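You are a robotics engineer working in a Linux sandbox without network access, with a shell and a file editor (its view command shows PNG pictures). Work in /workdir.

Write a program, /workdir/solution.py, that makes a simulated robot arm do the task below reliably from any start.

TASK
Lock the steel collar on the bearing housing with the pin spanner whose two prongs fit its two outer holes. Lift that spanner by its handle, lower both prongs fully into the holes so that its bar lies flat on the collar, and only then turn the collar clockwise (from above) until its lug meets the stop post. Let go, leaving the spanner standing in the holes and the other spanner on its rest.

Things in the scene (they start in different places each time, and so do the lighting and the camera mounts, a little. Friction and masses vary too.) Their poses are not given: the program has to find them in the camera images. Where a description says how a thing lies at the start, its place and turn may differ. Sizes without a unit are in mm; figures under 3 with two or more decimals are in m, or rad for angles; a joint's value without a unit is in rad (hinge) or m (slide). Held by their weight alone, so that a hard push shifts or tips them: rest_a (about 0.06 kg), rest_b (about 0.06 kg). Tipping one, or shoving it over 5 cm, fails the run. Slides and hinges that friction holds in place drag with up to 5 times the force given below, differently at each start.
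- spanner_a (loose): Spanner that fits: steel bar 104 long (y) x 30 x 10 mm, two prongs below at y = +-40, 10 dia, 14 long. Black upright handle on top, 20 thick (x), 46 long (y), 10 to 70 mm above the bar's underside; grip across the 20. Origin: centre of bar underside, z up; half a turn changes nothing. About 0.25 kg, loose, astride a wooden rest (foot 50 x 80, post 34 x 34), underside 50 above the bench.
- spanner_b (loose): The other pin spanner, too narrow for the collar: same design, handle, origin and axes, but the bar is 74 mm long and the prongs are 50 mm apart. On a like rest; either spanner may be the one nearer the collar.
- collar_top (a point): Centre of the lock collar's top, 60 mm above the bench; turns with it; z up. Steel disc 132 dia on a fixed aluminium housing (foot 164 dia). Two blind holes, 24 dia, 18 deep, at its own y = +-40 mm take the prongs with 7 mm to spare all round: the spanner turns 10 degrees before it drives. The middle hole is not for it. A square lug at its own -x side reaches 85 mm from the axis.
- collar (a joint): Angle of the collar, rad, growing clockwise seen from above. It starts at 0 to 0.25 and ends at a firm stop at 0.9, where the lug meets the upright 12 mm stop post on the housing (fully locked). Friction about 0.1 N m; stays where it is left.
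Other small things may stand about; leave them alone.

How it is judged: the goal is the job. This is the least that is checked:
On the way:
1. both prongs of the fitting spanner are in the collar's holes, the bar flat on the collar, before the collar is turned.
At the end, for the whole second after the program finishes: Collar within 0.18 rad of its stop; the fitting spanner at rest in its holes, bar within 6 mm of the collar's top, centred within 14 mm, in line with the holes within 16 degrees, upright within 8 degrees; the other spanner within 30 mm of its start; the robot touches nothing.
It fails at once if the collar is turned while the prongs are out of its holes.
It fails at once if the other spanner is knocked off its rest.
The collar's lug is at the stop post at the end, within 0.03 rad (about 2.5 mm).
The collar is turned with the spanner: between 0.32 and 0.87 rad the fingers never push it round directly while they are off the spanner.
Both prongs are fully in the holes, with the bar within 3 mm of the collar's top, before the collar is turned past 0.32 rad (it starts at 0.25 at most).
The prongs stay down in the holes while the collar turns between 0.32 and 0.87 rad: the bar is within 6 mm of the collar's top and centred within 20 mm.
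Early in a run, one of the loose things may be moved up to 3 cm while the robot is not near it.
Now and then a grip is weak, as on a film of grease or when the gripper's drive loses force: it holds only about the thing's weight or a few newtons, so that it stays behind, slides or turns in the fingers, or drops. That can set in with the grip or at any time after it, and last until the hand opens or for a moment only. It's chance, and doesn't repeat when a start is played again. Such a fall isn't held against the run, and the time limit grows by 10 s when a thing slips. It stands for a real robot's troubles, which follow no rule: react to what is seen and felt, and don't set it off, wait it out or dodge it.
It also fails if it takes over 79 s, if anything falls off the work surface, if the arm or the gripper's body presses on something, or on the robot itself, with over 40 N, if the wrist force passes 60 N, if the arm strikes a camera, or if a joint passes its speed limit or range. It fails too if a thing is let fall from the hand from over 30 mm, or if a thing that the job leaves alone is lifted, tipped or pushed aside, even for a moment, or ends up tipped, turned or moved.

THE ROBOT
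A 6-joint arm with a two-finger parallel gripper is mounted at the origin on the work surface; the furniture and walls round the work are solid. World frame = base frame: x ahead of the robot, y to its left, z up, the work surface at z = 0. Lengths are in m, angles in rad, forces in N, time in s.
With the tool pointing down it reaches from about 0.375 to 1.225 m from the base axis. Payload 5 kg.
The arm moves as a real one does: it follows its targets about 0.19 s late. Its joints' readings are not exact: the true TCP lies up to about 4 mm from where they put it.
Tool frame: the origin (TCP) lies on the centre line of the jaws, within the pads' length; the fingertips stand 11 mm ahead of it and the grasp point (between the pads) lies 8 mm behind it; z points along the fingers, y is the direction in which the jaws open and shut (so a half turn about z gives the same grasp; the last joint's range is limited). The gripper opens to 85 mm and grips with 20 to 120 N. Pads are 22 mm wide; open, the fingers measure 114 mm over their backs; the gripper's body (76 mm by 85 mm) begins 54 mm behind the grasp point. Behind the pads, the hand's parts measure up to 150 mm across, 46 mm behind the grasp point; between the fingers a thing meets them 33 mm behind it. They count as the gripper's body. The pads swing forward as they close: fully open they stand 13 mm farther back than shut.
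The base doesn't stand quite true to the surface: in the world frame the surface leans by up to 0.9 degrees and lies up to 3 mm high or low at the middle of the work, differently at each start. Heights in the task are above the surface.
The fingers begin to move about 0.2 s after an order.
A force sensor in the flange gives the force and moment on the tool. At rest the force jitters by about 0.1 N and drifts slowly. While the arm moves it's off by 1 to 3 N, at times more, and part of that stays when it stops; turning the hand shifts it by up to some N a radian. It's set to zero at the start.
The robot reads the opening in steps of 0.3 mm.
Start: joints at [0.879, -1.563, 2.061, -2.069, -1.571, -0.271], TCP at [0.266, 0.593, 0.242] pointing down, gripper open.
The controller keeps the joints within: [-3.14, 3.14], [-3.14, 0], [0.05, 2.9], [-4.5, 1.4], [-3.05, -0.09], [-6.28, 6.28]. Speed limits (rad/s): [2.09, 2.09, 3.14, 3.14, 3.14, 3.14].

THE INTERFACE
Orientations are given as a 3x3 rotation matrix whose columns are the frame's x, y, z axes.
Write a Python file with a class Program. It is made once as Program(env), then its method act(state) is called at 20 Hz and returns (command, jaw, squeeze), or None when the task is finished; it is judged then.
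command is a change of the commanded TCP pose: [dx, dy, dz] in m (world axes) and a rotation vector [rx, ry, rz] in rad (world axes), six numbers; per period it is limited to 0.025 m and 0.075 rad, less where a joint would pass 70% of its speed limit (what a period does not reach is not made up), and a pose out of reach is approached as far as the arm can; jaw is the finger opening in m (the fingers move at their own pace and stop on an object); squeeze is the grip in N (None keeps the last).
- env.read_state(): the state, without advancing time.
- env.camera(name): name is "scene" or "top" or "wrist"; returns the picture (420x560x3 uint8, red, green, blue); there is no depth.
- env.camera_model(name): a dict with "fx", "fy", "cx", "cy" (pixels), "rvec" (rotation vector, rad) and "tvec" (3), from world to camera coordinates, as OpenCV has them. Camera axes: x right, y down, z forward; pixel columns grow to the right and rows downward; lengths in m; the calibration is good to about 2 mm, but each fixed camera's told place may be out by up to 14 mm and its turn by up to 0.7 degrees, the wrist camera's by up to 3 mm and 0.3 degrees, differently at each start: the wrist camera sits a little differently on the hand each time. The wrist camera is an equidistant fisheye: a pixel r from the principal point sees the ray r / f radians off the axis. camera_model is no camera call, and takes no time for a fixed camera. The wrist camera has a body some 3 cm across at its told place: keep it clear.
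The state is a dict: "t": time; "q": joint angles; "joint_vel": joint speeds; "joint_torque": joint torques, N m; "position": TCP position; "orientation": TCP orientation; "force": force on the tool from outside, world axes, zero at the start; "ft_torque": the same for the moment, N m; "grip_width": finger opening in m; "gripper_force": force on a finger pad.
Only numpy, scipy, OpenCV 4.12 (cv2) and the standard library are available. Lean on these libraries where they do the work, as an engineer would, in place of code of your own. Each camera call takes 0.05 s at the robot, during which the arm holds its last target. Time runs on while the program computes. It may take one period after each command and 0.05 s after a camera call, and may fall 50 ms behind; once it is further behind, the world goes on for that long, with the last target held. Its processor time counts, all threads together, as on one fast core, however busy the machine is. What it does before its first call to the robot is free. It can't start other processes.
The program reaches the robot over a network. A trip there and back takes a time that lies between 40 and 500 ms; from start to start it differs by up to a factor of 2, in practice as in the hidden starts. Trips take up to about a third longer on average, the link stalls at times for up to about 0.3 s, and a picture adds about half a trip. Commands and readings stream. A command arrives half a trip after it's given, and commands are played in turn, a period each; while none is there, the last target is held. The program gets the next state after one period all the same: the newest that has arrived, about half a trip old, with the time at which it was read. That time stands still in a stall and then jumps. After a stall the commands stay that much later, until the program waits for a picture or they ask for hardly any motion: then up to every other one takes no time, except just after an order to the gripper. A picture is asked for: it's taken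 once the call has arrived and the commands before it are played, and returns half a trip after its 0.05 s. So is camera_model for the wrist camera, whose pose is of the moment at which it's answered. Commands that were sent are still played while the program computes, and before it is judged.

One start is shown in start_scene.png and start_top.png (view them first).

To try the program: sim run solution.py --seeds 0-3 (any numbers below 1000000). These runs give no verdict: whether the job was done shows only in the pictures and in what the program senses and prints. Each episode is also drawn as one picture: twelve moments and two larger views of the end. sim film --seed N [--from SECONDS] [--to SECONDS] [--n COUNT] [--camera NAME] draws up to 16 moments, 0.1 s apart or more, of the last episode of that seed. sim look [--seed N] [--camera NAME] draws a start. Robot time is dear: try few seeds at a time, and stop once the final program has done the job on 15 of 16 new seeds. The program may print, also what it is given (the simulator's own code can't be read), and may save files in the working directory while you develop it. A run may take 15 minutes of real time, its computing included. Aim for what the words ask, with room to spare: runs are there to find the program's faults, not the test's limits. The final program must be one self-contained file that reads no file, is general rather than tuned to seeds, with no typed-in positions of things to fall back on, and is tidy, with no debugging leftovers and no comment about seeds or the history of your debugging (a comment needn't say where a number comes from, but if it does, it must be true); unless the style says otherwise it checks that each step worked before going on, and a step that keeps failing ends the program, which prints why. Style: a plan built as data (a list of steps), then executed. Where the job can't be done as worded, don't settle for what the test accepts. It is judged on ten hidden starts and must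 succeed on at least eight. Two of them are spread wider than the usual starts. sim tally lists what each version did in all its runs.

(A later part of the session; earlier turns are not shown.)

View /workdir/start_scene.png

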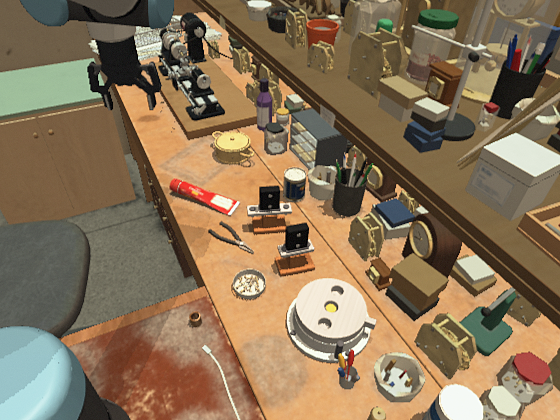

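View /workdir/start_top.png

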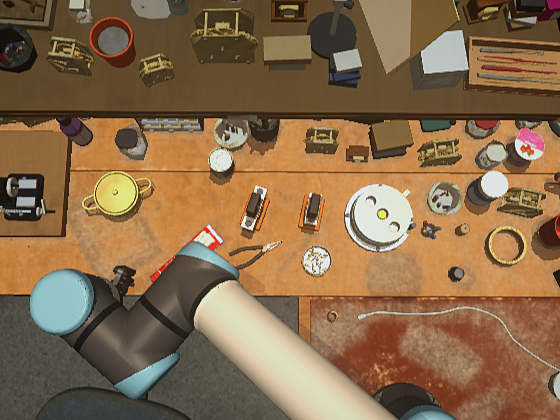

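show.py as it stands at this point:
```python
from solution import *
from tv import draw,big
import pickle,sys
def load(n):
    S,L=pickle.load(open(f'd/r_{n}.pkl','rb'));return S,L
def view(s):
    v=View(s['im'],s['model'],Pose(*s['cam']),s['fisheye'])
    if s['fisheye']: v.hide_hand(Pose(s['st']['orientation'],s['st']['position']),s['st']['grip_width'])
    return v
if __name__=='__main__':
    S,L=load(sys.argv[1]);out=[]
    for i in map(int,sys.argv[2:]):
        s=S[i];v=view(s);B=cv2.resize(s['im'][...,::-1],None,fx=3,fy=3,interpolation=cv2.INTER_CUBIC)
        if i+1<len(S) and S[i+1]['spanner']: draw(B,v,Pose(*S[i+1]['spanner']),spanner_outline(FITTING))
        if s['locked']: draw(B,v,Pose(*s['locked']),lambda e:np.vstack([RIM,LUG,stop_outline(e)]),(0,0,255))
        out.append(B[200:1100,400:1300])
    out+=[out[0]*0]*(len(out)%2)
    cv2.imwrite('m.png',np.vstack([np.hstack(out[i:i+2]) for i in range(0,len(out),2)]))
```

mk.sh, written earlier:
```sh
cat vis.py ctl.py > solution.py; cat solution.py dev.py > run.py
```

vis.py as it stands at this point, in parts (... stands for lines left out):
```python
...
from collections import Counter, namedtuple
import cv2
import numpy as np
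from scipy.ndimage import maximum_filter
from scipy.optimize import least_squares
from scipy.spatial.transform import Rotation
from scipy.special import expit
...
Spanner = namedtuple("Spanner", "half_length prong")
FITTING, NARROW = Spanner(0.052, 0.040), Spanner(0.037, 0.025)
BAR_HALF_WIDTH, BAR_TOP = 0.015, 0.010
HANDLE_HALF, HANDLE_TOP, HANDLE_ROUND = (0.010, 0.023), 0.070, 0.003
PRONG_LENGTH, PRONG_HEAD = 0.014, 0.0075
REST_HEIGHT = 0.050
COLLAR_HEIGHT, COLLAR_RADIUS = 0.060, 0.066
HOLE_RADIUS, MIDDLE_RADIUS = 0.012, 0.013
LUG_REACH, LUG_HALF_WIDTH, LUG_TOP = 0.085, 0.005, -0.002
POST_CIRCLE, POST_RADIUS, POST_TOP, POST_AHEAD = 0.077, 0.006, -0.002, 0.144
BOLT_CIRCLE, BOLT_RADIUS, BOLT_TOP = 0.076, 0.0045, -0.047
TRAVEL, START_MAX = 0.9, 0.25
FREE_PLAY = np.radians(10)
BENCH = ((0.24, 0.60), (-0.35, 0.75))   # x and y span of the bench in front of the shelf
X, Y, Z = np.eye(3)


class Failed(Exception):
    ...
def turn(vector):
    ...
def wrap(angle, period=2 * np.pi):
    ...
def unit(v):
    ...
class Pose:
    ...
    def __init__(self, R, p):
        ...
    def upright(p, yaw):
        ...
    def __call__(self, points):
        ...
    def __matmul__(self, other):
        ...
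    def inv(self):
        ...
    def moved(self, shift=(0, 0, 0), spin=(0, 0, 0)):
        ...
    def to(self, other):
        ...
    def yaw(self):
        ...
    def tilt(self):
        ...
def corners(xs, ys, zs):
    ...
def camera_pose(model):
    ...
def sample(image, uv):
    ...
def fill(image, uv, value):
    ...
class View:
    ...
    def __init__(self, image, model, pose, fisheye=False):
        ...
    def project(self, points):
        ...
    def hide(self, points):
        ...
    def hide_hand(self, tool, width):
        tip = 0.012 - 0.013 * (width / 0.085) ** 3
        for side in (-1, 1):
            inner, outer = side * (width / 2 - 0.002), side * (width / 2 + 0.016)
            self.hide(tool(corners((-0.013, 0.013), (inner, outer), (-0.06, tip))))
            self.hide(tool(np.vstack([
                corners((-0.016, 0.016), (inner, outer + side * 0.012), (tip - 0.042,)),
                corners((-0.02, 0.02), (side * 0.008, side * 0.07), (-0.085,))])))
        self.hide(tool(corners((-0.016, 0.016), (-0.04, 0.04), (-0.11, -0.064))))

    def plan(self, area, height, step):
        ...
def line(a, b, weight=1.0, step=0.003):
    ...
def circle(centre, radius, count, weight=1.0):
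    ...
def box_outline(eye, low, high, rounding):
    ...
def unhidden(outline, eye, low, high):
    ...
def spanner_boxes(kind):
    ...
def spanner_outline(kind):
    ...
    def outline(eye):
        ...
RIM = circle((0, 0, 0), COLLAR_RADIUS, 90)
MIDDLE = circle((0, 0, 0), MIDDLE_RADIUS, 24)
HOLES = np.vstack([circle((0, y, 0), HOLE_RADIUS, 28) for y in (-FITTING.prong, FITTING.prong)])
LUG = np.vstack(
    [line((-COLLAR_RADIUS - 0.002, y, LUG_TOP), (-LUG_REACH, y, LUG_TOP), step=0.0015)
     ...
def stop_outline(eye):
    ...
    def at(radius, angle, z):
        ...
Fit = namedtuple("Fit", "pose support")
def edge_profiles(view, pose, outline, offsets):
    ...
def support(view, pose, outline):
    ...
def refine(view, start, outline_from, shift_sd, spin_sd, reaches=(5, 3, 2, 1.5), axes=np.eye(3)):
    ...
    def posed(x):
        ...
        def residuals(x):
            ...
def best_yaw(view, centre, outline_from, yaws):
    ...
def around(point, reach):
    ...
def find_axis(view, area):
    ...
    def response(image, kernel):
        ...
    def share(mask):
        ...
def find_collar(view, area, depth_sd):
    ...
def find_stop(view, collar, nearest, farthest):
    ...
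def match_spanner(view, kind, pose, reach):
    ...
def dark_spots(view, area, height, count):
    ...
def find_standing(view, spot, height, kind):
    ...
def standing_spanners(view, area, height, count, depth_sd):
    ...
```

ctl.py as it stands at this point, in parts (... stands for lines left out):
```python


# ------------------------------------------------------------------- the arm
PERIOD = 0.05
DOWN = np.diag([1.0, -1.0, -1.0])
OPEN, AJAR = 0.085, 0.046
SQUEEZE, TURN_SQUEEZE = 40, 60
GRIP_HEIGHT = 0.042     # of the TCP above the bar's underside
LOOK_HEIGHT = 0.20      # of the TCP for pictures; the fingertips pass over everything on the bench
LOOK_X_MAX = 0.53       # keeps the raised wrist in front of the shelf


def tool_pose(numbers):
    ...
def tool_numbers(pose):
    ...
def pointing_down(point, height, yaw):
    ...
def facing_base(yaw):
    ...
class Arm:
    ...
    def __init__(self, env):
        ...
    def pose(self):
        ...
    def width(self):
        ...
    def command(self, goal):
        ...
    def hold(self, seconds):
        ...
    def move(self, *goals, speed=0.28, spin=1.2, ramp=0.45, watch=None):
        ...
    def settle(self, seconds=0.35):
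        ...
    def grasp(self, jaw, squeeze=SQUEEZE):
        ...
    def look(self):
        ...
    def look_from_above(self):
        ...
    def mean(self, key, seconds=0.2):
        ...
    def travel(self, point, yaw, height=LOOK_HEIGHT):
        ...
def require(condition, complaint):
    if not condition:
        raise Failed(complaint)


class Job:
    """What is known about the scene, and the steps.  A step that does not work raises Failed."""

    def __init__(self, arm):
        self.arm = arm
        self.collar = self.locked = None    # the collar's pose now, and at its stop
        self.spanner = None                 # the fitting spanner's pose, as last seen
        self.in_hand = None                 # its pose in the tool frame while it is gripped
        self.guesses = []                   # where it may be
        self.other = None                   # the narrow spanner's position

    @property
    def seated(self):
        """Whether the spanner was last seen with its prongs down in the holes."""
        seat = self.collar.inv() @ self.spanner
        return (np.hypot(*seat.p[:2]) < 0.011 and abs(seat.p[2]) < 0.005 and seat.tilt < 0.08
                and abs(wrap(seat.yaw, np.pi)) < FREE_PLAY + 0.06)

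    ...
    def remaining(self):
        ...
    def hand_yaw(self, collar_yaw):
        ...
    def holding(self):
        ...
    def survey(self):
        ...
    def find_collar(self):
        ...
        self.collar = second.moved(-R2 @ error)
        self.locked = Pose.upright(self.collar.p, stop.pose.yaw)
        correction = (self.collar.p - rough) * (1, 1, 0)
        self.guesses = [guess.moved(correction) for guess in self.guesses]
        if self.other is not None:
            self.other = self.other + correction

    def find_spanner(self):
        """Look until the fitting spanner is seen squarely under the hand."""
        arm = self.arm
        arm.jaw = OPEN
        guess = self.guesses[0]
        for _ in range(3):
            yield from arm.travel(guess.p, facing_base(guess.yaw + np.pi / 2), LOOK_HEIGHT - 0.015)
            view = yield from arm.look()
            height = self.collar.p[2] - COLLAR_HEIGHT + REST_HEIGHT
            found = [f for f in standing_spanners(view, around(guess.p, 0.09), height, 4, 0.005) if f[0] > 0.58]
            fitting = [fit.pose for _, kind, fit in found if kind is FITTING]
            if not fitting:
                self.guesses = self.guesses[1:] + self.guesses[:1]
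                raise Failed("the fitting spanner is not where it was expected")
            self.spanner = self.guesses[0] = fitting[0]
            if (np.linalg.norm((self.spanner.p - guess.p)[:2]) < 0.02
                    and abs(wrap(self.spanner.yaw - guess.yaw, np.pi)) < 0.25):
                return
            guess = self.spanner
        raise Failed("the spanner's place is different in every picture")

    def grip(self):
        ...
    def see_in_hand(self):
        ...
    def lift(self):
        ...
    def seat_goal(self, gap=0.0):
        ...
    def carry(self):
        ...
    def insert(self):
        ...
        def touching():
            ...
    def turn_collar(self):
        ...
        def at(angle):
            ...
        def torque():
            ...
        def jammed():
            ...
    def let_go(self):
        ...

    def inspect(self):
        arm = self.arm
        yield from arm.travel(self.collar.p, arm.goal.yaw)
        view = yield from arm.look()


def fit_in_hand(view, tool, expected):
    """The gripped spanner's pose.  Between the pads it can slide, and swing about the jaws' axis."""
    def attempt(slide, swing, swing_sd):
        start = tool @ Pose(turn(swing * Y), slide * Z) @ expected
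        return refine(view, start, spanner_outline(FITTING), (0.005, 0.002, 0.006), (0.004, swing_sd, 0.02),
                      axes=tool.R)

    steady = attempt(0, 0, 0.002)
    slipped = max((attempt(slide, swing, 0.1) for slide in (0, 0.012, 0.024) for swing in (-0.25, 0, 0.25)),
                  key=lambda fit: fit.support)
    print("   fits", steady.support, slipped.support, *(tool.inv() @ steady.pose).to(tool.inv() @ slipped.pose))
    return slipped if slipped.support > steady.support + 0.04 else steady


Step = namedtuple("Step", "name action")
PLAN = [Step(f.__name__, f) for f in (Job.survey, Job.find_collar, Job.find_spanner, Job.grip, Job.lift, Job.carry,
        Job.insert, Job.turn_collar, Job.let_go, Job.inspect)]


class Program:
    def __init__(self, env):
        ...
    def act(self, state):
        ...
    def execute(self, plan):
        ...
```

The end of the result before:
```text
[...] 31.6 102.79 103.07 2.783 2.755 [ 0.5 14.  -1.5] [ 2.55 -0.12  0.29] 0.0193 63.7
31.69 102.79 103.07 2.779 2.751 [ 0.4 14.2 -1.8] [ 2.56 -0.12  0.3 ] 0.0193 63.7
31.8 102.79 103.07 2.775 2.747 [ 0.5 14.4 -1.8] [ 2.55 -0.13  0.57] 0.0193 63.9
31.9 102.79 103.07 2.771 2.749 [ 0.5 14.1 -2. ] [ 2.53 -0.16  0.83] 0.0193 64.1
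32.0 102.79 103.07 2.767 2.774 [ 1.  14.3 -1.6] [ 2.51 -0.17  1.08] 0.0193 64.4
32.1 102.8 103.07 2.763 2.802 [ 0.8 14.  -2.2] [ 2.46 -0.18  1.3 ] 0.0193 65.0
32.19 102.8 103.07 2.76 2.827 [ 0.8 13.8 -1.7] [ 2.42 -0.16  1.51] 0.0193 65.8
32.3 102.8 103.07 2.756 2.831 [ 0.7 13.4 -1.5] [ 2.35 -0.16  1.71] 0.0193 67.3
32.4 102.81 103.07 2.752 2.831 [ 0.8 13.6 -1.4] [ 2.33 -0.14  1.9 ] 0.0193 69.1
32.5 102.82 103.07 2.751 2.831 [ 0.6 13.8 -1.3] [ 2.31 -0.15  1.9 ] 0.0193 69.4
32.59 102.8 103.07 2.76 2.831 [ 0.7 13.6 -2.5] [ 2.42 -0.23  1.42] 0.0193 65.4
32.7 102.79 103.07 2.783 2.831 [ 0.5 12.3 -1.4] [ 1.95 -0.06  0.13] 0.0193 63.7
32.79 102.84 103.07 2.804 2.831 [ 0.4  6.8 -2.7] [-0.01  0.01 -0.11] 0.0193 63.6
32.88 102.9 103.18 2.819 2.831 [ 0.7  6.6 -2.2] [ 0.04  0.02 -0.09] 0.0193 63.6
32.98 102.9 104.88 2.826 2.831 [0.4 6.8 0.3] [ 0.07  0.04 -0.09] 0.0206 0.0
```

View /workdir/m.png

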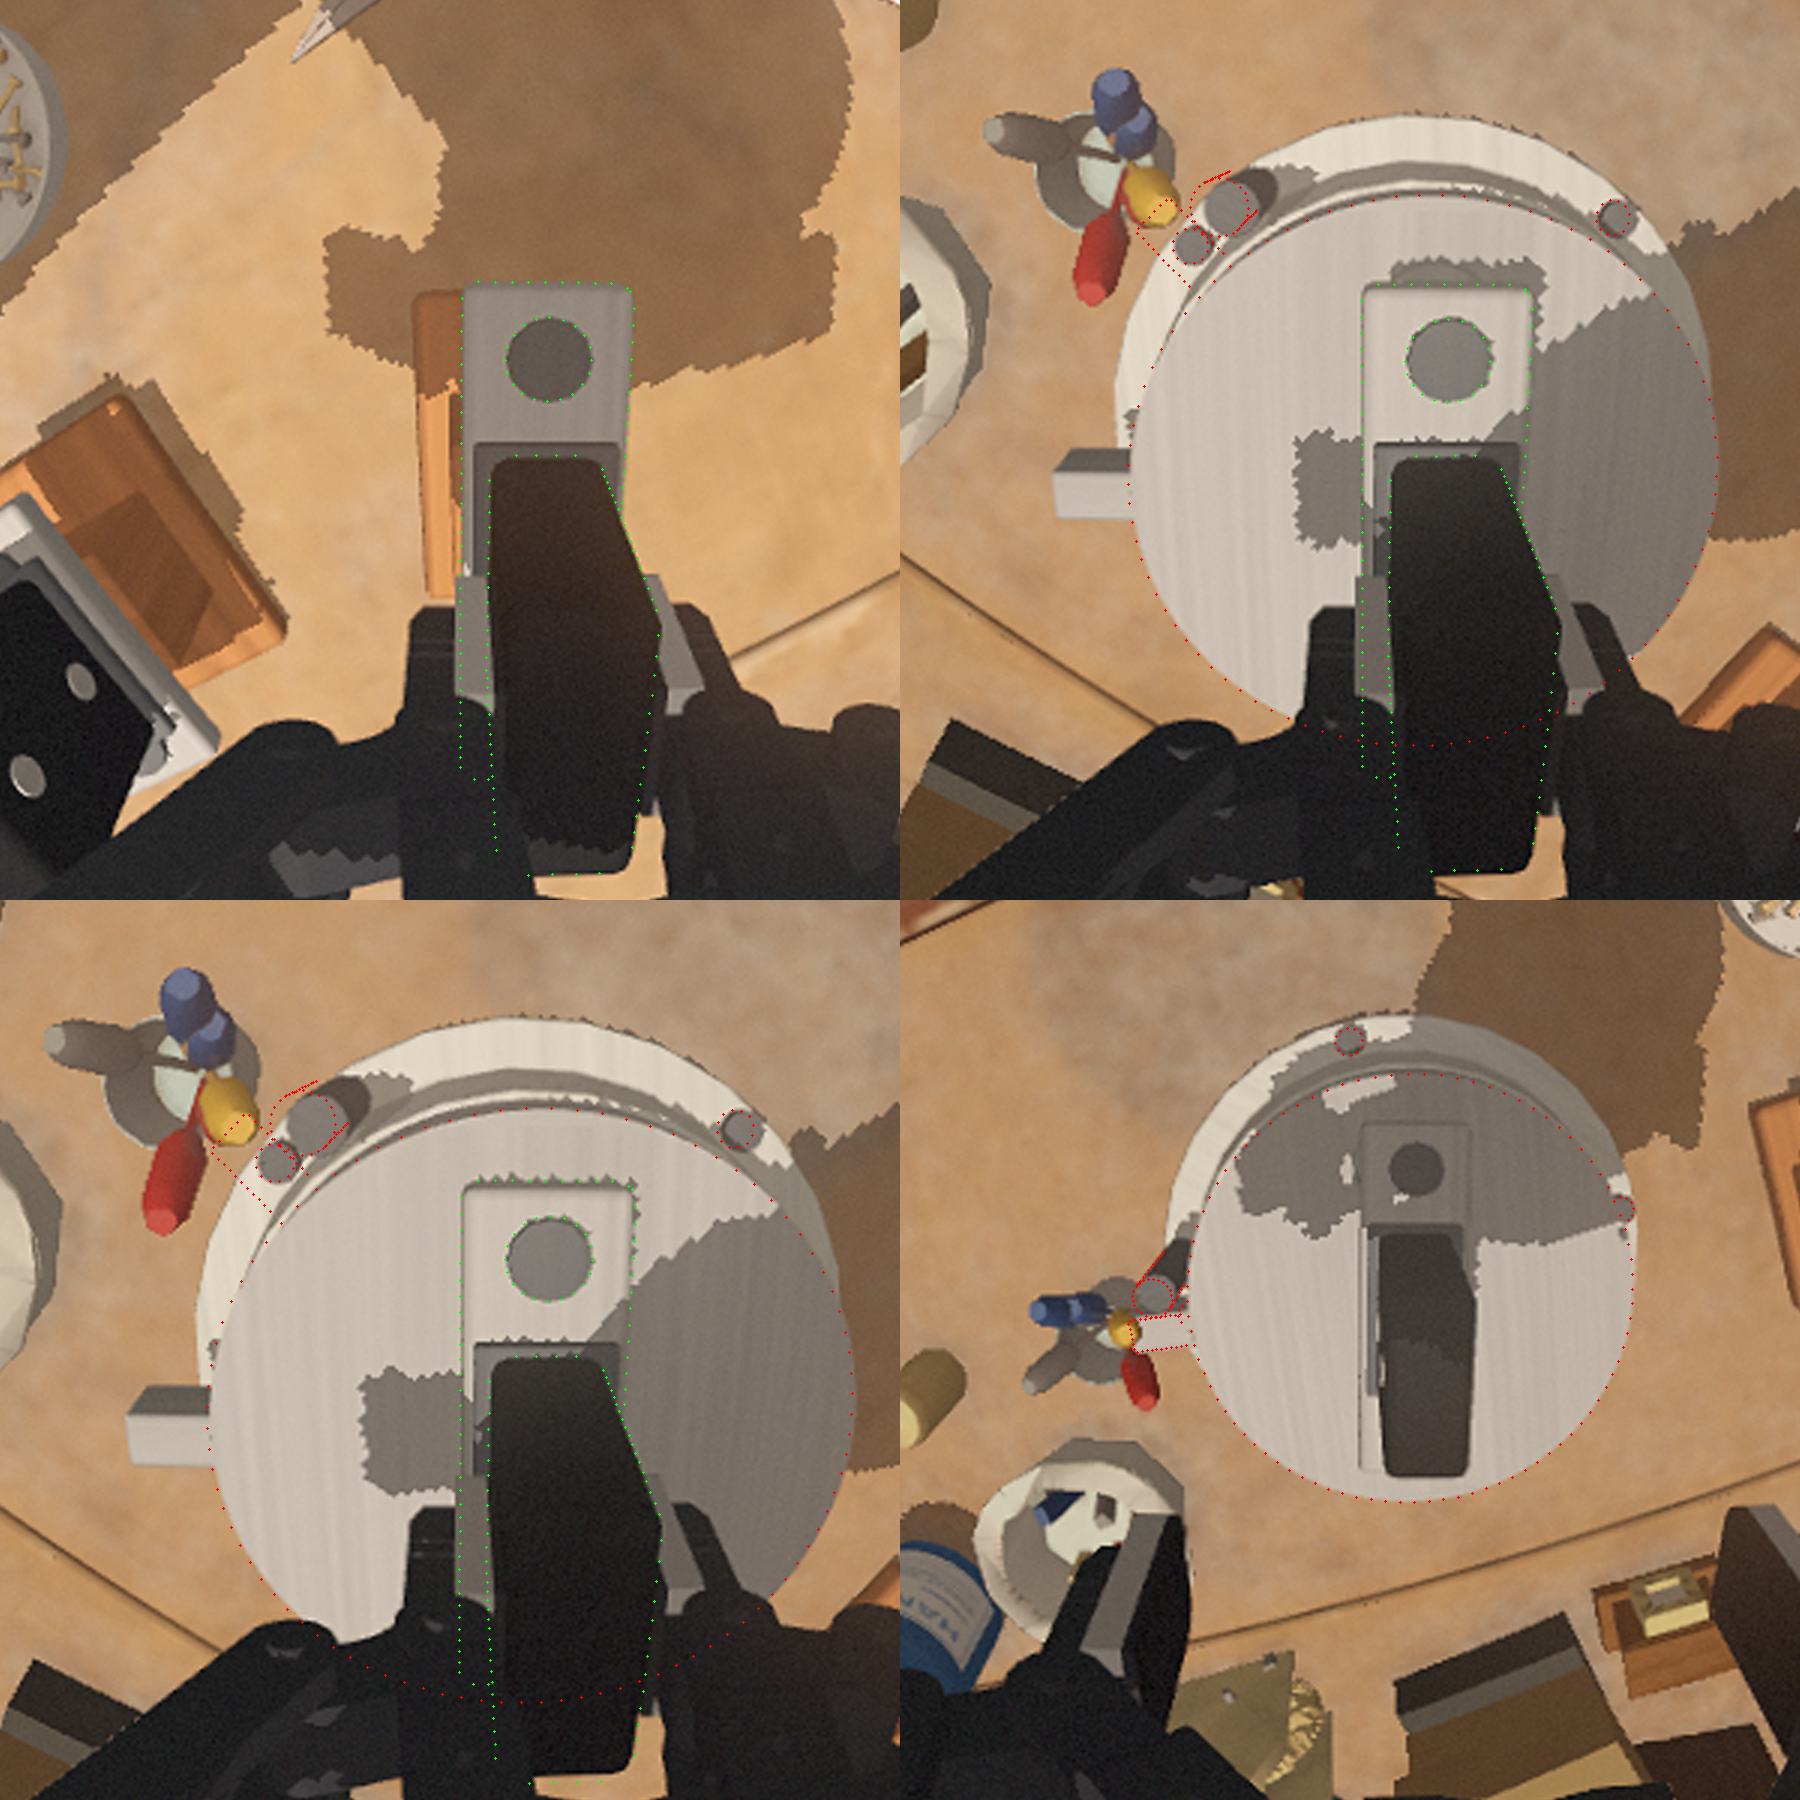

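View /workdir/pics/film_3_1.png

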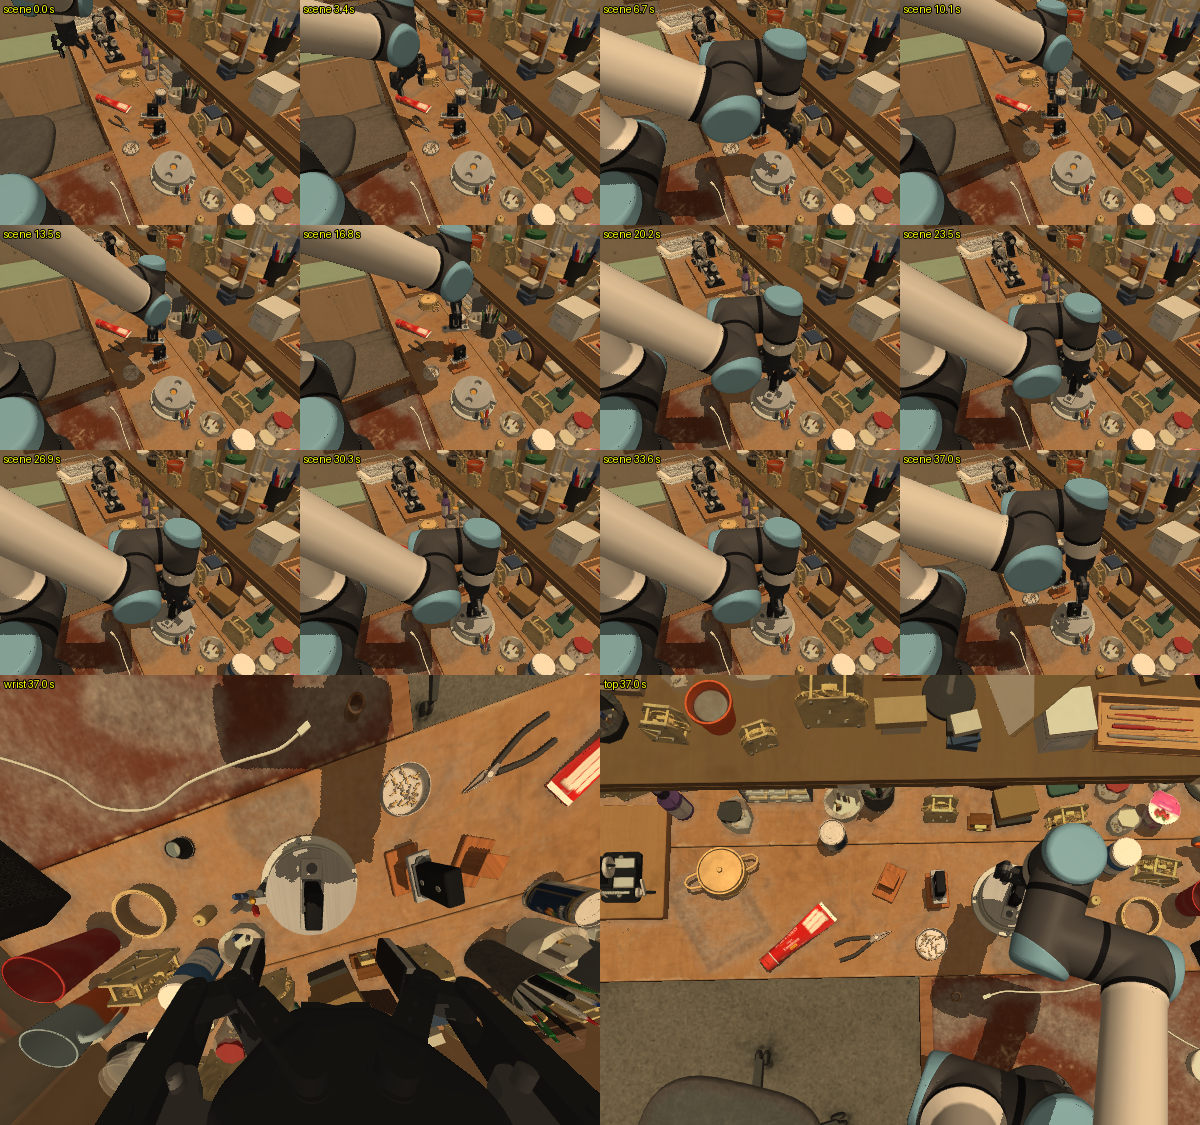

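```bash
cd /workdir; cat > cal.py <<'E'
from show import *
from scipy.optimize import minimize
np.set_printoptions(precision=4,suppress=True)
S,L=load(1319);o,_=pickle.load(open('d/p1.pkl','rb'))
V=[]
for i in (0,3,4,5,6,7):
    im,m,st=o[i];v=View(im,m,camera_pose(m),True);v.hide_hand(Pose(st['orientation'],st['position']),st['grip_width']);V.append((v,find_collar(v,around([.45,.03],.14),.005).pose))
for i in (1,2):
    v=view(S[i]);V.append((v,find_collar(v,around([.45,.03],.14),.005).pose))
yaw=np.mean([c.yaw for v,c in V]);print(yaw)
for i in (5,6,7):
    v=view(S[i]);c=refine(v,Pose(*S[i]['collar']),lambda e:RIM,(.01,.01,.003),(1e-4,)*3).pose;V.append((v,c));print(c.p)
def sc(ol,views):
    t=[]
    for v,c in views:
        c=Pose.upright(c.p,0);e=c.inv()(v.pose.p);q=ol;p=q[:,:3]
        top=p+(e-p)*(-p[:,2:]/(e[2]-p[:,2:]));q=q[np.hypot(top[:,0],top[:,1])>.067]
        try: t.append(edge_profiles(v,c,q,np.array([0.]))[3].sum()/len(ol))
        except Failed: t.append(0)
    return -np.mean(t)
def at(r,a,z): return np.array([-r*np.cos(a),-r*np.sin(a),z])
for z0 in(-2,-6,-10):
  r=minimize(lambda x:sc(circle(at(x[0]/1e3,x[1]/77,x[2]/1e3),x[3]/1e3,40),V),[76,1.25*77,z0,6],method='Powell');print('post',r.x,r.x[1]/77,r.fun)
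r=minimize(lambda x:sc(np.vstack([circle(at(x[0]/1e3,x[1]/77+k*np.pi/2,x[2]/1e3),x[3]/1e3,30) for k in range(4)]),V),[76,(1.394+.9+np.pi/4)*77,-47,4.5],method='Powell');print('bolt',r.x,r.x[1]/77-.9-np.pi/4,r.fun)
def lug(a,z,w,R):
    o=np.vstack([line((-.068,y,z),(-R,y,z),step=.001) for y in(-w,w)]+[line((-R,-w,z),(-R,w,z),step=.001)]);T=turn(a*Z)
    o[:,:3]=o[:,:3]@T.T;o[:,3:6]=o[:,3:6]@T.T;return o
r=minimize(lambda x:sc(lug(x[0]/77,*x[1:]/1e3),V[:-1]),[yaw*77,-2,5,85],method='Powell');print('lug',r.x,r.x[0]/77,r.fun)
x=r.x
for a in np.arange(1.36,1.42,.005): print(round(a,3),round(sc(lug(a,*x[1:]/1e3),V[-1:]),2),end='; ')
E
python3 cal.py
```

```text
2.2224727599346465
[0.4565 0.0308 0.0605]
[0.4563 0.0309 0.0607]
[0.4555 0.0306 0.0619]
post [75.4649 95.0243 -2.1739  5.7139] 1.2340812518859356 -0.6270166
post [75.6315 95.2516 -3.1171  5.7881] 1.23703332933102 -0.62663245
post [75.5135 95.199  -2.9428  5.7638] 1.2363512805312054 -0.6273812
bolt [ 75.9859 236.7718 -45.8324   5.0874] 1.3895604743874461 -0.33143026
lug [171.0006  -2.1079   5.7535  84.7528] 2.2207872346360538 -0.6461712628602981
1.36 -0.39; 1.365 -0.42; 1.37 -0.44; 1.375 -0.46; 1.38 -0.51; 1.385 -0.6; 1.39 -0.7; 1.395 -0.76; 1.4 -0.79; 1.405 -0.79; 1.41 -0.78; 1.415 -0.74;
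```

```bash
cd /workdir; python3 - <<'E'
s=open('vis.py').read()
def rep(a,b):
    global s
    assert a in s,a
    s=s.replace(a,b)
rep("0.085, 0.005, -0.002","0.085, 0.0058, -0.002")
rep("0.077, 0.006, -0.002, 0.144","0.0757, 0.006, -0.0035, 0.159")
rep("0.076, 0.0045, -0.047","0.076, 0.005, -0.046")
rep("corners((-0.016, 0.016), (-0.04, 0.04), (-0.11, -0.064))","corners((-0.011, 0.011), (-0.04, 0.04), (-0.11, -0.064))")
s+='''

def fit_in_hand(view, tool, expected):
    """The gripped spanner's pose.  Between the pads it can slide, and swing about the jaws' axis."""
    def attempt(slide, swing, shift_sd, swing_sd, reaches):
        start = tool @ Pose(turn(swing * Y), slide * Z) @ expected
        return refine(view, start, spanner_outline(FITTING), (shift_sd, 0.002, shift_sd),
                      (0.003, swing_sd, 0.02), reaches, tool.R)

    steady = attempt(0, 0, 0.0003, 0.002, (3, 2, 1.5))
    slipped = max((attempt(slide, swing, 0.006, 0.1, (6, 4, 2, 1.5))
                   for slide in (0, 0.012, 0.024) for swing in (-0.3, -0.1, 0.1, 0.3)), key=lambda fit: fit.support)
    return slipped if slipped.support > steady.support + 0.04 else steady
'''
open('vis.py','w').write(s)

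s=open('ctl.py').read()
rep("SQUEEZE, TURN_SQUEEZE = 40, 60","SQUEEZE, TURN_SQUEEZE = 25, 60")
s=s[:s.index("    def find_spanner(self)")]+'''    def sight_spanner(self, view, near):
        """The fitting spanner, if it stands near that point: on a rest, the bench or the collar."""
        if np.linalg.norm((near - self.collar.p)[:2]) < COLLAR_RADIUS:
            heights, reach = (COLLAR_HEIGHT, COLLAR_HEIGHT + PRONG_LENGTH), 0.05
        else:
            heights, reach = (REST_HEIGHT, PRONG_LENGTH) if self.spanner else (REST_HEIGHT,), 0.09
        bench = self.collar.p[2] - COLLAR_HEIGHT
        found = [(merit, fit.pose) for height in heights
                 for merit, kind, fit in standing_spanners(view, around(near, reach), bench + height, 4, 0.005)
                 if kind is FITTING and merit > 0.55]
        return max(found, key=lambda f: f[0])[1] if found else None

    def find_spanner(self):
        """Look until the fitting spanner is seen squarely under the hand."""
        arm = self.arm
        yield from self.let_go()
        guess = self.guesses[0]
        for _ in range(3):
            yield from arm.travel(guess.p, facing_base(guess.yaw + np.pi / 2), LOOK_HEIGHT - 0.015)
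            pose = self.sight_spanner((yield from arm.look()), guess.p)
            if pose is None:
                self.guesses = self.guesses[1:] + self.guesses[:1]
                raise Failed("the fitting spanner does not stand where it was expected")
            self.note_spanner(pose)
            if np.linalg.norm((pose.p - guess.p)[:2]) < 0.02 and abs(wrap(pose.yaw - guess.yaw, np.pi)) < 0.25:
                return
            guess = pose
        raise Failed("the spanner's place is different in every picture")

    def note_spanner(self, pose):
        self.spanner, self.guesses = pose, [pose]

    def grip(self):
        arm = self.arm
        yaw = arm.goal.yaw + wrap(self.spanner.yaw + np.pi / 2 - arm.goal.yaw, np.pi)
        grasp = pointing_down(self.spanner.p, self.spanner.p[2] + GRIP_HEIGHT, yaw)
        arm.jaw = AJAR
        yield from arm.move(grasp.moved(0.05 * Z), speed=0.15)
        free = arm.state["force"][2]
        bumped = yield from arm.move(grasp, speed=0.06, ramp=0.3, watch=lambda: arm.state["force"][2] > free + 10)
        require(not bumped, "the fingers met something on the way down")
        yield from arm.grasp(0)
        yield from arm.settle(0.2)
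        require(self.holding(), "the fingers did not close on the handle")
        self.in_hand = arm.pose.inv() @ self.spanner
        self.in_hand.p[1] = 0

    def see_in_hand(self):
        """Measure the gripped spanner; return whether it has slipped since the last time."""
        view = yield from self.arm.look()
        tool = self.arm.pose
        self.guesses = [tool @ self.in_hand]
        require(self.holding(), "the spanner has left the hand")
        fit = fit_in_hand(view, tool, self.in_hand)
        require(fit.support > 0.45, "the spanner is not seen in the hand")
        self.note_spanner(fit.pose)
        shift, spin = self.in_hand.to(tool.inv() @ fit.pose)
        self.in_hand = tool.inv() @ fit.pose
        return np.hypot(shift[0], shift[2]) > 0.004 or abs(spin[1]) > 0.05

    def lift(self):
        """Raise the spanner a little and see that it came along; if not, put it back."""
        arm, rest = self.arm, self.spanner
        yield from arm.move(arm.goal.moved(0.012 * Z), speed=0.04)
        if (yield from self.see_in_hand()):
            yield from arm.move(arm.goal.moved(min(0, rest.p[2] - self.spanner.p[2]) * Z), speed=0.02)
            raise Failed("the spanner slipped in the fingers")

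    def seat_goal(self, gap=0.0):
        """The hand's pose that holds the spanner square over the holes, its bar the gap above them."""
        goals = [self.collar.moved(gap * Z, half * Z) @ self.in_hand.inv() for half in (0, np.pi)]
        return min(goals, key=lambda goal: abs(wrap(goal.yaw - self.hand_yaw(self.collar.yaw))))

    def carry(self):
        """Bring the spanner over the holes, no higher than the things on the way demand."""
        arm = self.arm
        goal = self.seat_goal(PRONG_LENGTH + 0.025)
        height = goal.p[2]
        path = np.linspace(arm.goal.p, goal.p, 30)
        if self.other is None or np.linalg.norm((path - self.other)[:, :2], axis=1).min() < 0.115:
            height += REST_HEIGHT + HANDLE_TOP - COLLAR_HEIGHT
        over = [pose.moved((height - pose.p[2]) * Z) for pose in (arm.goal, goal)]
        if (yield from arm.move(*over, goal, speed=0.22, watch=lambda: not self.holding())):
            self.guesses = [arm.pose @ self.in_hand]
            raise Failed("the spanner has left the hand")

    def insert(self):
        """Line the prongs up as they are seen now, and lower the bar until it is felt on the collar."""
        arm = self.arm
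        slipped = yield from self.see_in_hand()
        free = (yield from arm.mean("force", 0.1))[2]

        def touching():
            return arm.state["force"][2] > free + 5

        def gap():
            return arm.goal.p[2] - self.seat_goal().p[2]

        touched = False
        for stop_at, speed in ((PRONG_LENGTH + 0.006, 0.05), (0.003, 0.012), (-0.005, 0.002)):
            if not touched and gap() > stop_at:
                touched = yield from arm.move(self.seat_goal(stop_at), speed=speed, spin=0.4, ramp=0.15, watch=touching)
        if touched:
            yield from arm.move(arm.goal.moved((arm.pose.p[2] + 0.0005 - arm.goal.p[2]) * Z), speed=0.03, ramp=PERIOD)
        slipped |= yield from self.see_in_hand()
        require(self.seated, "the prongs are not down in the holes")
        require(touched and not slipped, "the spanner slipped on its way into the holes")

    def turn_collar(self):
        """Turn about the collar's axis to just short of the stop, then creep until the stop is felt."""
        arm, axis = self.arm, self.collar.p
        arm.squeeze = TURN_SQUEEZE
        spanner = arm.goal @ self.in_hand
        start = arm.goal.moved((axis - spanner.p) * (1, 1, 0))
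        expected = self.remaining + FREE_PLAY + wrap(spanner.yaw - self.collar.yaw, np.pi)
        idle = (yield from arm.mean("ft_torque"))[2]
        drag = [0.0]

        def at(angle):
            spin = turn(-angle * Z)
            return Pose(spin @ start.R, axis + spin @ (start.p - axis))

        def resisted(limit):
            drag.append(arm.state["ft_torque"][2] - idle)
            return drag[-1] > limit or not self.holding()

        arc = map(at, np.linspace(0, max(expected - 0.07, 0), 4))
        if not (yield from arm.move(*arc, spin=0.4, watch=lambda: resisted(1.2))):
            limit = max(np.median(drag[-10:]), 0.1) + 0.5
            yield from arm.move(at(expected + 0.1), spin=0.03, ramp=PERIOD, watch=lambda: resisted(limit))
        reached = wrap(start.yaw - arm.pose.yaw)
        self.stop_felt = self.holding() and abs(reached - expected) < 0.06
        yield from arm.move(at(reached - 0.07), spin=0.3, ramp=0.15)
        self.note_spanner(arm.goal @ self.in_hand)

    def let_go(self):
        """Open the fingers, check that they did, and raise them clear of the handle."""
        arm = self.arm
        if arm.jaw < AJAR:
            yield from arm.grasp(AJAR)
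            yield from arm.settle(0.1)
            require(arm.width > AJAR - 0.012, "the fingers do not open")
        if arm.jaw < OPEN:
            yield from arm.move(arm.goal.moved(0.05 * Z), speed=0.12)
        arm.jaw, self.in_hand = OPEN, None

    def inspect(self):
        """See that the lug is at the post and that the spanner stands in the holes."""
        arm = self.arm
        yield from arm.travel(self.collar.p, arm.goal.yaw, LOOK_HEIGHT - 0.025)
        view = yield from arm.look()
        centre = refine(view, self.collar, lambda eye: RIM, (0.002,) * 3, (1e-4,) * 3, (3, 2, 1.5)).pose.p
        yaws = self.locked.yaw + np.arange(-0.03, self.remaining + 0.06, 0.01)
        lug = refine(view, best_yaw(view, centre, lambda eye: LUG, yaws), lambda eye: LUG,
                     (1e-4,) * 3, (1e-4, 1e-4, 0.05), (1.5, 1.5))
        if lug.support > 0.5:
            self.collar = lug.pose
        else:
            require(self.stop_felt, "the stop was not felt and the lug is not seen")
            self.collar = self.locked
        spanner = self.sight_spanner(view, centre)
        require(spanner is not None, "the spanner is not seen on the collar")
        self.note_spanner(spanner)
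        require(self.seated, "the spanner does not stand in the holes")
        require(self.remaining < (0.025 if self.stop_felt else 0.012),
                f"the lug is {self.remaining:.3f} rad short of the post")


# ------------------------------------------------------------------ the plan
# After a failure the plan goes on at the step's fallback.  A step that only
# serves to bring the spanner into the holes is left out if it is there already.
Step = namedtuple("Step", "name action fallback tries unless_seated", defaults=(3, False))
PLAN = [
    Step("survey the bench", Job.survey, "survey the bench"),
    Step("find the collar", Job.find_collar, "find the collar"),
    Step("find the spanner", Job.find_spanner, "find the spanner", tries=5),
    Step("grip the handle", Job.grip, "find the spanner"),
    Step("lift the spanner", Job.lift, "find the spanner", tries=4, unless_seated=True),
    Step("carry it to the collar", Job.carry, "find the spanner", unless_seated=True),
    Step("lower it into the holes", Job.insert, "find the spanner", unless_seated=True),
    Step("turn the collar", Job.turn_collar, "find the spanner"),
    Step("let go", Job.let_go, "let go"),
    Step("inspect the result", Job.inspect, "find the spanner"),
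]


class Program:
    def __init__(self, env):
        self.arm = Arm(env)
        self.job = Job(self.arm)
        self.commands = self.execute(PLAN)

    def act(self, state):
        self.arm.state = state
        return next(self.commands, None)

    def execute(self, plan):
        names = [step.name for step in plan]
        failures = Counter()
        index = 0
        while index < len(plan):
            step = plan[index]
            try:
                if not (step.unless_seated and self.job.seated):
                    yield from step.action(self.job)
                index += 1
            except Failed as why:
                failures[step.name] += 1
                print(f"{self.arm.state['t']:.1f} s: could not {step.name}: {why}")
                if failures[step.name] >= step.tries:
                    print(f"Giving up after {step.tries} tries.")
                    return
                index = names.index(step.fallback)
        print(f"Done: the lug is {self.job.remaining:.3f} rad from the post, the spanner stands in the holes.")
'''
rep('''position

    @property
    def seated''','''position
        self.stop_felt = False

    @property
    def seated''')
open('ctl.py','w').write(s)
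E
cat >> dev.py <<'E'
def _wrapstep(st):
    def f(job):
        t=job.arm.state['t']
        try: yield from st.action(job)
        finally:
            x=''
            if st.action in (Job.insert,Job.inspect,Job.find_spanner) and job.spanner:
                s=job.collar.inv()@job.spanner; x=f'seat {s.p*1e3} yaw {wrap(s.yaw,np.pi):.3f} tilt {s.tilt:.3f} world {job.spanner.p}'
            if st.action==Job.find_collar and job.locked: x=f'{job.collar.p} yaw {job.collar.yaw:.2f} rem {job.remaining:.3f}'
            if st.action==Job.turn_collar: x=f'felt {job.stop_felt} maxT {max(l[0]["ft_torque"][2] for l in LOG):.2f}'
            print(f'  {t:.1f} {st.name} {x}')
    return st._replace(action=f)
PLAN[:]=[_wrapstep(s) for s in PLAN]
_fih=fit_in_hand
def fit_in_hand(v,t,e):
    r=_fih(v,t,e); print('      inhand',round(r.support,2),*e.to(t.inv()@r.pose)); return r
_ss=standing_spanners
def standing_spanners(*a):
    r=_ss(*a); print('      ss',[(round(m,2),'ab'[k is NARROW],round(f.support,2)) for m,k,f in r]); return r
E
sh mk.sh; sim run run.py --seeds 2-5
```

```text
seed 2: ran (38.48 s, 1.65 s of it while the program computed)
  peaks (forces smoothed over 0.04 s; joint_speed as a share of its limit): {'wrist_N': 17.47, 'joint_speed': 0.43}
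  printed:
          ss [(0.87, 'b', 0.9), (0.86, 'a', 0.89), (0.46, 'b', 0.57), (0.44, 'a', 0.53), (0.44, 'a', 0.53)]
      0.2 survey the bench 
      0.2 find the collar [0.442  0.1423 0.0586] yaw 1.65 rem 0.766
          ss [(0.85, 'a', 0.85), (0.49, 'b', 0.64), (0.4, 'b', 0.49)]
      7.0 find the spanner seat [235.0791 -78.68   -12.2634] yaw -0.784 tilt 0.006 world [0.5026 0.3826 0.0464]
      9.3 grip the handle 
          inhand 0.83 [ 0.0002  0.0001 -0.    ] [0.0001 0.     0.0055]
      12.6 lift the spanner 
      14.3 carry it to the collar 
          inhand 0.73 [ 0.0001 -0.0002 -0.    ] [-0.0004  0.0001  0.011 ]
          inhand 0.73 [ 0.     -0.0001 -0.    ] [-0.0003  0.      0.005 ]
      16.8 lower it into the holes seat [-0.0596  0.2757 -3.4382] yaw -0.005 tilt 0.001 world [0.4417 0.1422 0.0552]
      25.4 turn the collar felt True maxT 1.26
      33.1 let go 
          ss [(0.6, 'a', 0.74)]
          ss [(0.59, 'a', 0.71)]
      35.1 inspect the result seat [-0.1764 -0.3098 -3.2011] yaw -0.118 tilt 0.004 world [0.4418 0.1423 0.056 ]
    Done: the lug is -0.004 rad from the post, the spanner stands in the holes.
    log /workdir/d/r_4456.pkl
seed 3: ran (42.2 s, 2.33 s of it while the program computed)
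  peaks (forces smoothed over 0.04 s; joint_speed as a share of its limit): {'wrist_N': 12.68, 'joint_speed': 0.45}
  printed:
          ss [(0.87, 'b', 0.9), (0.85, 'a', 0.9), (0.51, 'b', 0.6), (0.51, 'b', 0.6), (0.42, 'a', 0.51)]
      0.1 survey the bench 
      0.2 find the collar [0.4872 0.1034 0.0583] yaw 1.83 rem 0.658
          ss [(0.82, 'a', 0.83), (0.58, 'b', 0.85), (0.44, 'b', 0.49), (0.33, 'b', 0.42)]
      6.6 find the spanner seat [239.3378 -54.1863 -12.38  ] yaw -0.840 tilt 0.001 world [0.4786 0.3486 0.0459]
      8.8 grip the handle 
          inhand 0.8 [ 0.0002  0.0011 -0.    ] [ 0.0007 -0.0001  0.0012]
      12.0 lift the spanner 
      13.6 carry it to the collar 
          inhand 0.56 [ 0. -0. -0.] [ 0.0003 -0.      0.0025]
          inhand 0.54 [ 0.  0. -0.] [ 0.0004 -0.0001 -0.0006]
      16.1 lower it into the holes seat [ 0.0745  0.1959 -2.3771] yaw 0.001 tilt 0.000 world [0.487  0.1034 0.0559]
      23.6 turn the collar felt True maxT 1.35
      30.2 let go 
          ss [(0.32, 'a', 0.31)]
          ss [(0.33, 'a', 0.29)]
      32.0 inspect the result seat [-0.2778 -0.258  -3.0233] yaw -0.124 tilt 0.000 world [0.4872 0.1034 0.0561]
    33.6 s: could not inspect the result: the spanner is not seen on the collar
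          ss [(0.29, 'a', 0.26)]
          ss [(0.29, 'b', 0.29)]
      33.6 find the spanner seat [-0.2778 -0.258  -3.0233] yaw -0.124 tilt 0.000 world [0.4872 0.1034 0.0561]
    35.0 s: could not find the spanner: the fitting spanner does not stand where it was expected
          ss [(0.3, 'a', 0.26)]
          ss [(0.29, 'b', 0.28)]
      35.0 find the spanner seat [-0.2778 -0.258  -3.0233] yaw -0.124 tilt 0.000 world [0.4872 0.1034 0.0561]
    36.4 s: could not find the spanner: the fitting spanner does not stand where it was expected
          ss [(0.3, 'a', 0.26)]
          ss [(0.34, 'a', 0.31)]
      36.4 find the spanner seat [-0.2778 -0.258  -3.0233] yaw -0.124 tilt 0.000 world [0.4872 0.1034 0.0561]
    37.8 s: could not find the spanner: the fitting spanner does not stand where it was expected
          ss [(0.29, 'a', 0.26)]
          ss [(0.34, 'a', 0.32)]
      37.8 find the spanner seat [-0.2778 -0.258  -3.0233] yaw -0.124 tilt 0.000 world [0.4872 0.1034 0.0561]
    39.2 s: could not find the spanner: the fitting spanner does not stand where it was expected
          ss [(0.3, 'a', 0.26)]
          ss [(0.3, 'b', 0.3)]
      39.2 find the spanner seat [-0.2778 -0.258  -3.0233] yaw -0.124 tilt 0.000 world [0.4872 0.1034 0.0561]
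    40.6 s: could not find the spanner: the fitting spanner does not stand where it was expected
    Giving up after 5 tries.
    log /workdir/d/r_86795.pkl
seed 4: ran (33.75 s, 1.7 s of it while the program computed)
  peaks (forces smoothed over 0.04 s; joint_speed as a share of its limit): {'wrist_N': 12.4, 'joint_speed': 0.38}
  printed:
          ss [(0.88, 'a', 0.9), (0.86, 'b', 0.9), (0.53, 'b', 0.63), (0.53, 'b', 0.67), (0.52, 'b', 0.56)]
      0.1 survey the bench 
      0.2 find the collar [0.5069 0.1353 0.0615] yaw 1.55 rem 0.668
          ss [(0.79, 'a', 0.83), (0.43, 'b', 0.5), (0.34, 'a', 0.46), (0.25, 'b', 0.29)]
      6.5 find the spanner seat [162.3599   1.9109 -12.9314] yaw -0.137 tilt 0.001 world [0.5091 0.2976 0.0485]
      8.4 grip the handle 
          inhand 0.81 [ 0.0002 -0.0005  0.    ] [-0.0003  0.      0.0019]
      11.5 lift the spanner 
      13.1 carry it to the collar 
          inhand 0.71 [ 0.0001 -0.0001 -0.    ] [-0.0001  0.0001  0.003 ]
          inhand 0.7 [ 0. -0. -0.] [-0.0001  0.0002  0.0023]
      14.6 lower it into the holes seat [-0.039   0.2787 -1.7489] yaw -0.002 tilt 0.001 world [0.5066 0.1352 0.0597]
      21.8 turn the collar felt True maxT 1.40
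      28.8 let go 
          ss [(0.59, 'a', 0.73)]
          ss [(0.52, 'b', 0.6)]
      30.6 inspect the result seat [-0.0278  0.0622 -0.0628] yaw -0.115 tilt 0.003 world [0.5069 0.1354 0.0604]
    Done: the lug is -0.004 rad from the post, the spanner stands in the holes.
    log /workdir/d/r_97957.pkl
seed 5: ran (44.02 s, 1.85 s of it while the program computed)
  peaks (forces smoothed over 0.04 s; joint_speed as a share of its limit): {'wrist_N': 9.52, 'joint_speed': 0.45}
  printed:
          ss [(0.86, 'a', 0.91), (0.85, 'b', 0.91), (0.56, 'b', 0.63), (0.5, 'a', 0.57), (0.5, 'a', 0.57)]
      0.2 survey the bench 
      0.2 find the collar [0.4219 0.0324 0.0574] yaw 1.83 rem 0.829
          ss [(0.84, 'a', 0.86), (0.46, 'b', 0.52), (0.43, 'b', 0.4), (0.29, 'b', 0.35)]
      7.0 find the spanner seat [ 241.5084 -198.3386  -12.4127] yaw -0.976 tilt 0.006 world [0.5528 0.3161 0.045 ]
      9.6 grip the handle 
          inhand 0.84 [ 0.0003  0.0003 -0.    ] [ 0.0003 -0.0001  0.0038]
      12.9 lift the spanner 
      14.5 carry it to the collar 
          inhand 0.81 [ 0.0001  0.0001 -0.    ] [-0.0004  0.0002 -0.0017]
          inhand 0.81 [ 0.     -0.0002 -0.0001] [-0.0001  0.0002  0.0059]
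      16.8 lower it into the holes seat [-0.4481 -0.4514 -4.4835] yaw -0.006 tilt 0.001 world [0.4225 0.0321 0.053 ]
    25.1 s: could not lower it into the holes: the spanner slipped on its way into the holes
          ss [(0.62, 'a', 0.8)]
          ss [(0.61, 'a', 0.79)]
      25.1 find the spanner seat [-0.9358 -0.1998 -4.3413] yaw 0.001 tilt 0.005 world [0.4224 0.0315 0.0531]
      28.8 grip the handle 
      31.9 turn the collar felt True maxT 1.22
      38.9 let go 
          ss [(0.64, 'a', 0.8)]
          ss [(0.64, 'a', 0.8)]
      40.8 inspect the result seat [-0.7176 -0.6809 -2.5642] yaw -0.130 tilt 0.003 world [0.4223 0.0321 0.0541]
    Done: the lug is 0.000 rad from the post, the spanner stands in the holes.
    log /workdir/d/r_95173.pkl
seed 2 drawn, picture: /workdir/pics/film_7_2.png
seed 3 drawn, picture: /workdir/pics/film_7_3.png
seed 4 drawn, picture: /workdir/pics/film_7_4.png
seed 5 drawn, picture: /workdir/pics/film_7_5.png
4 run
```

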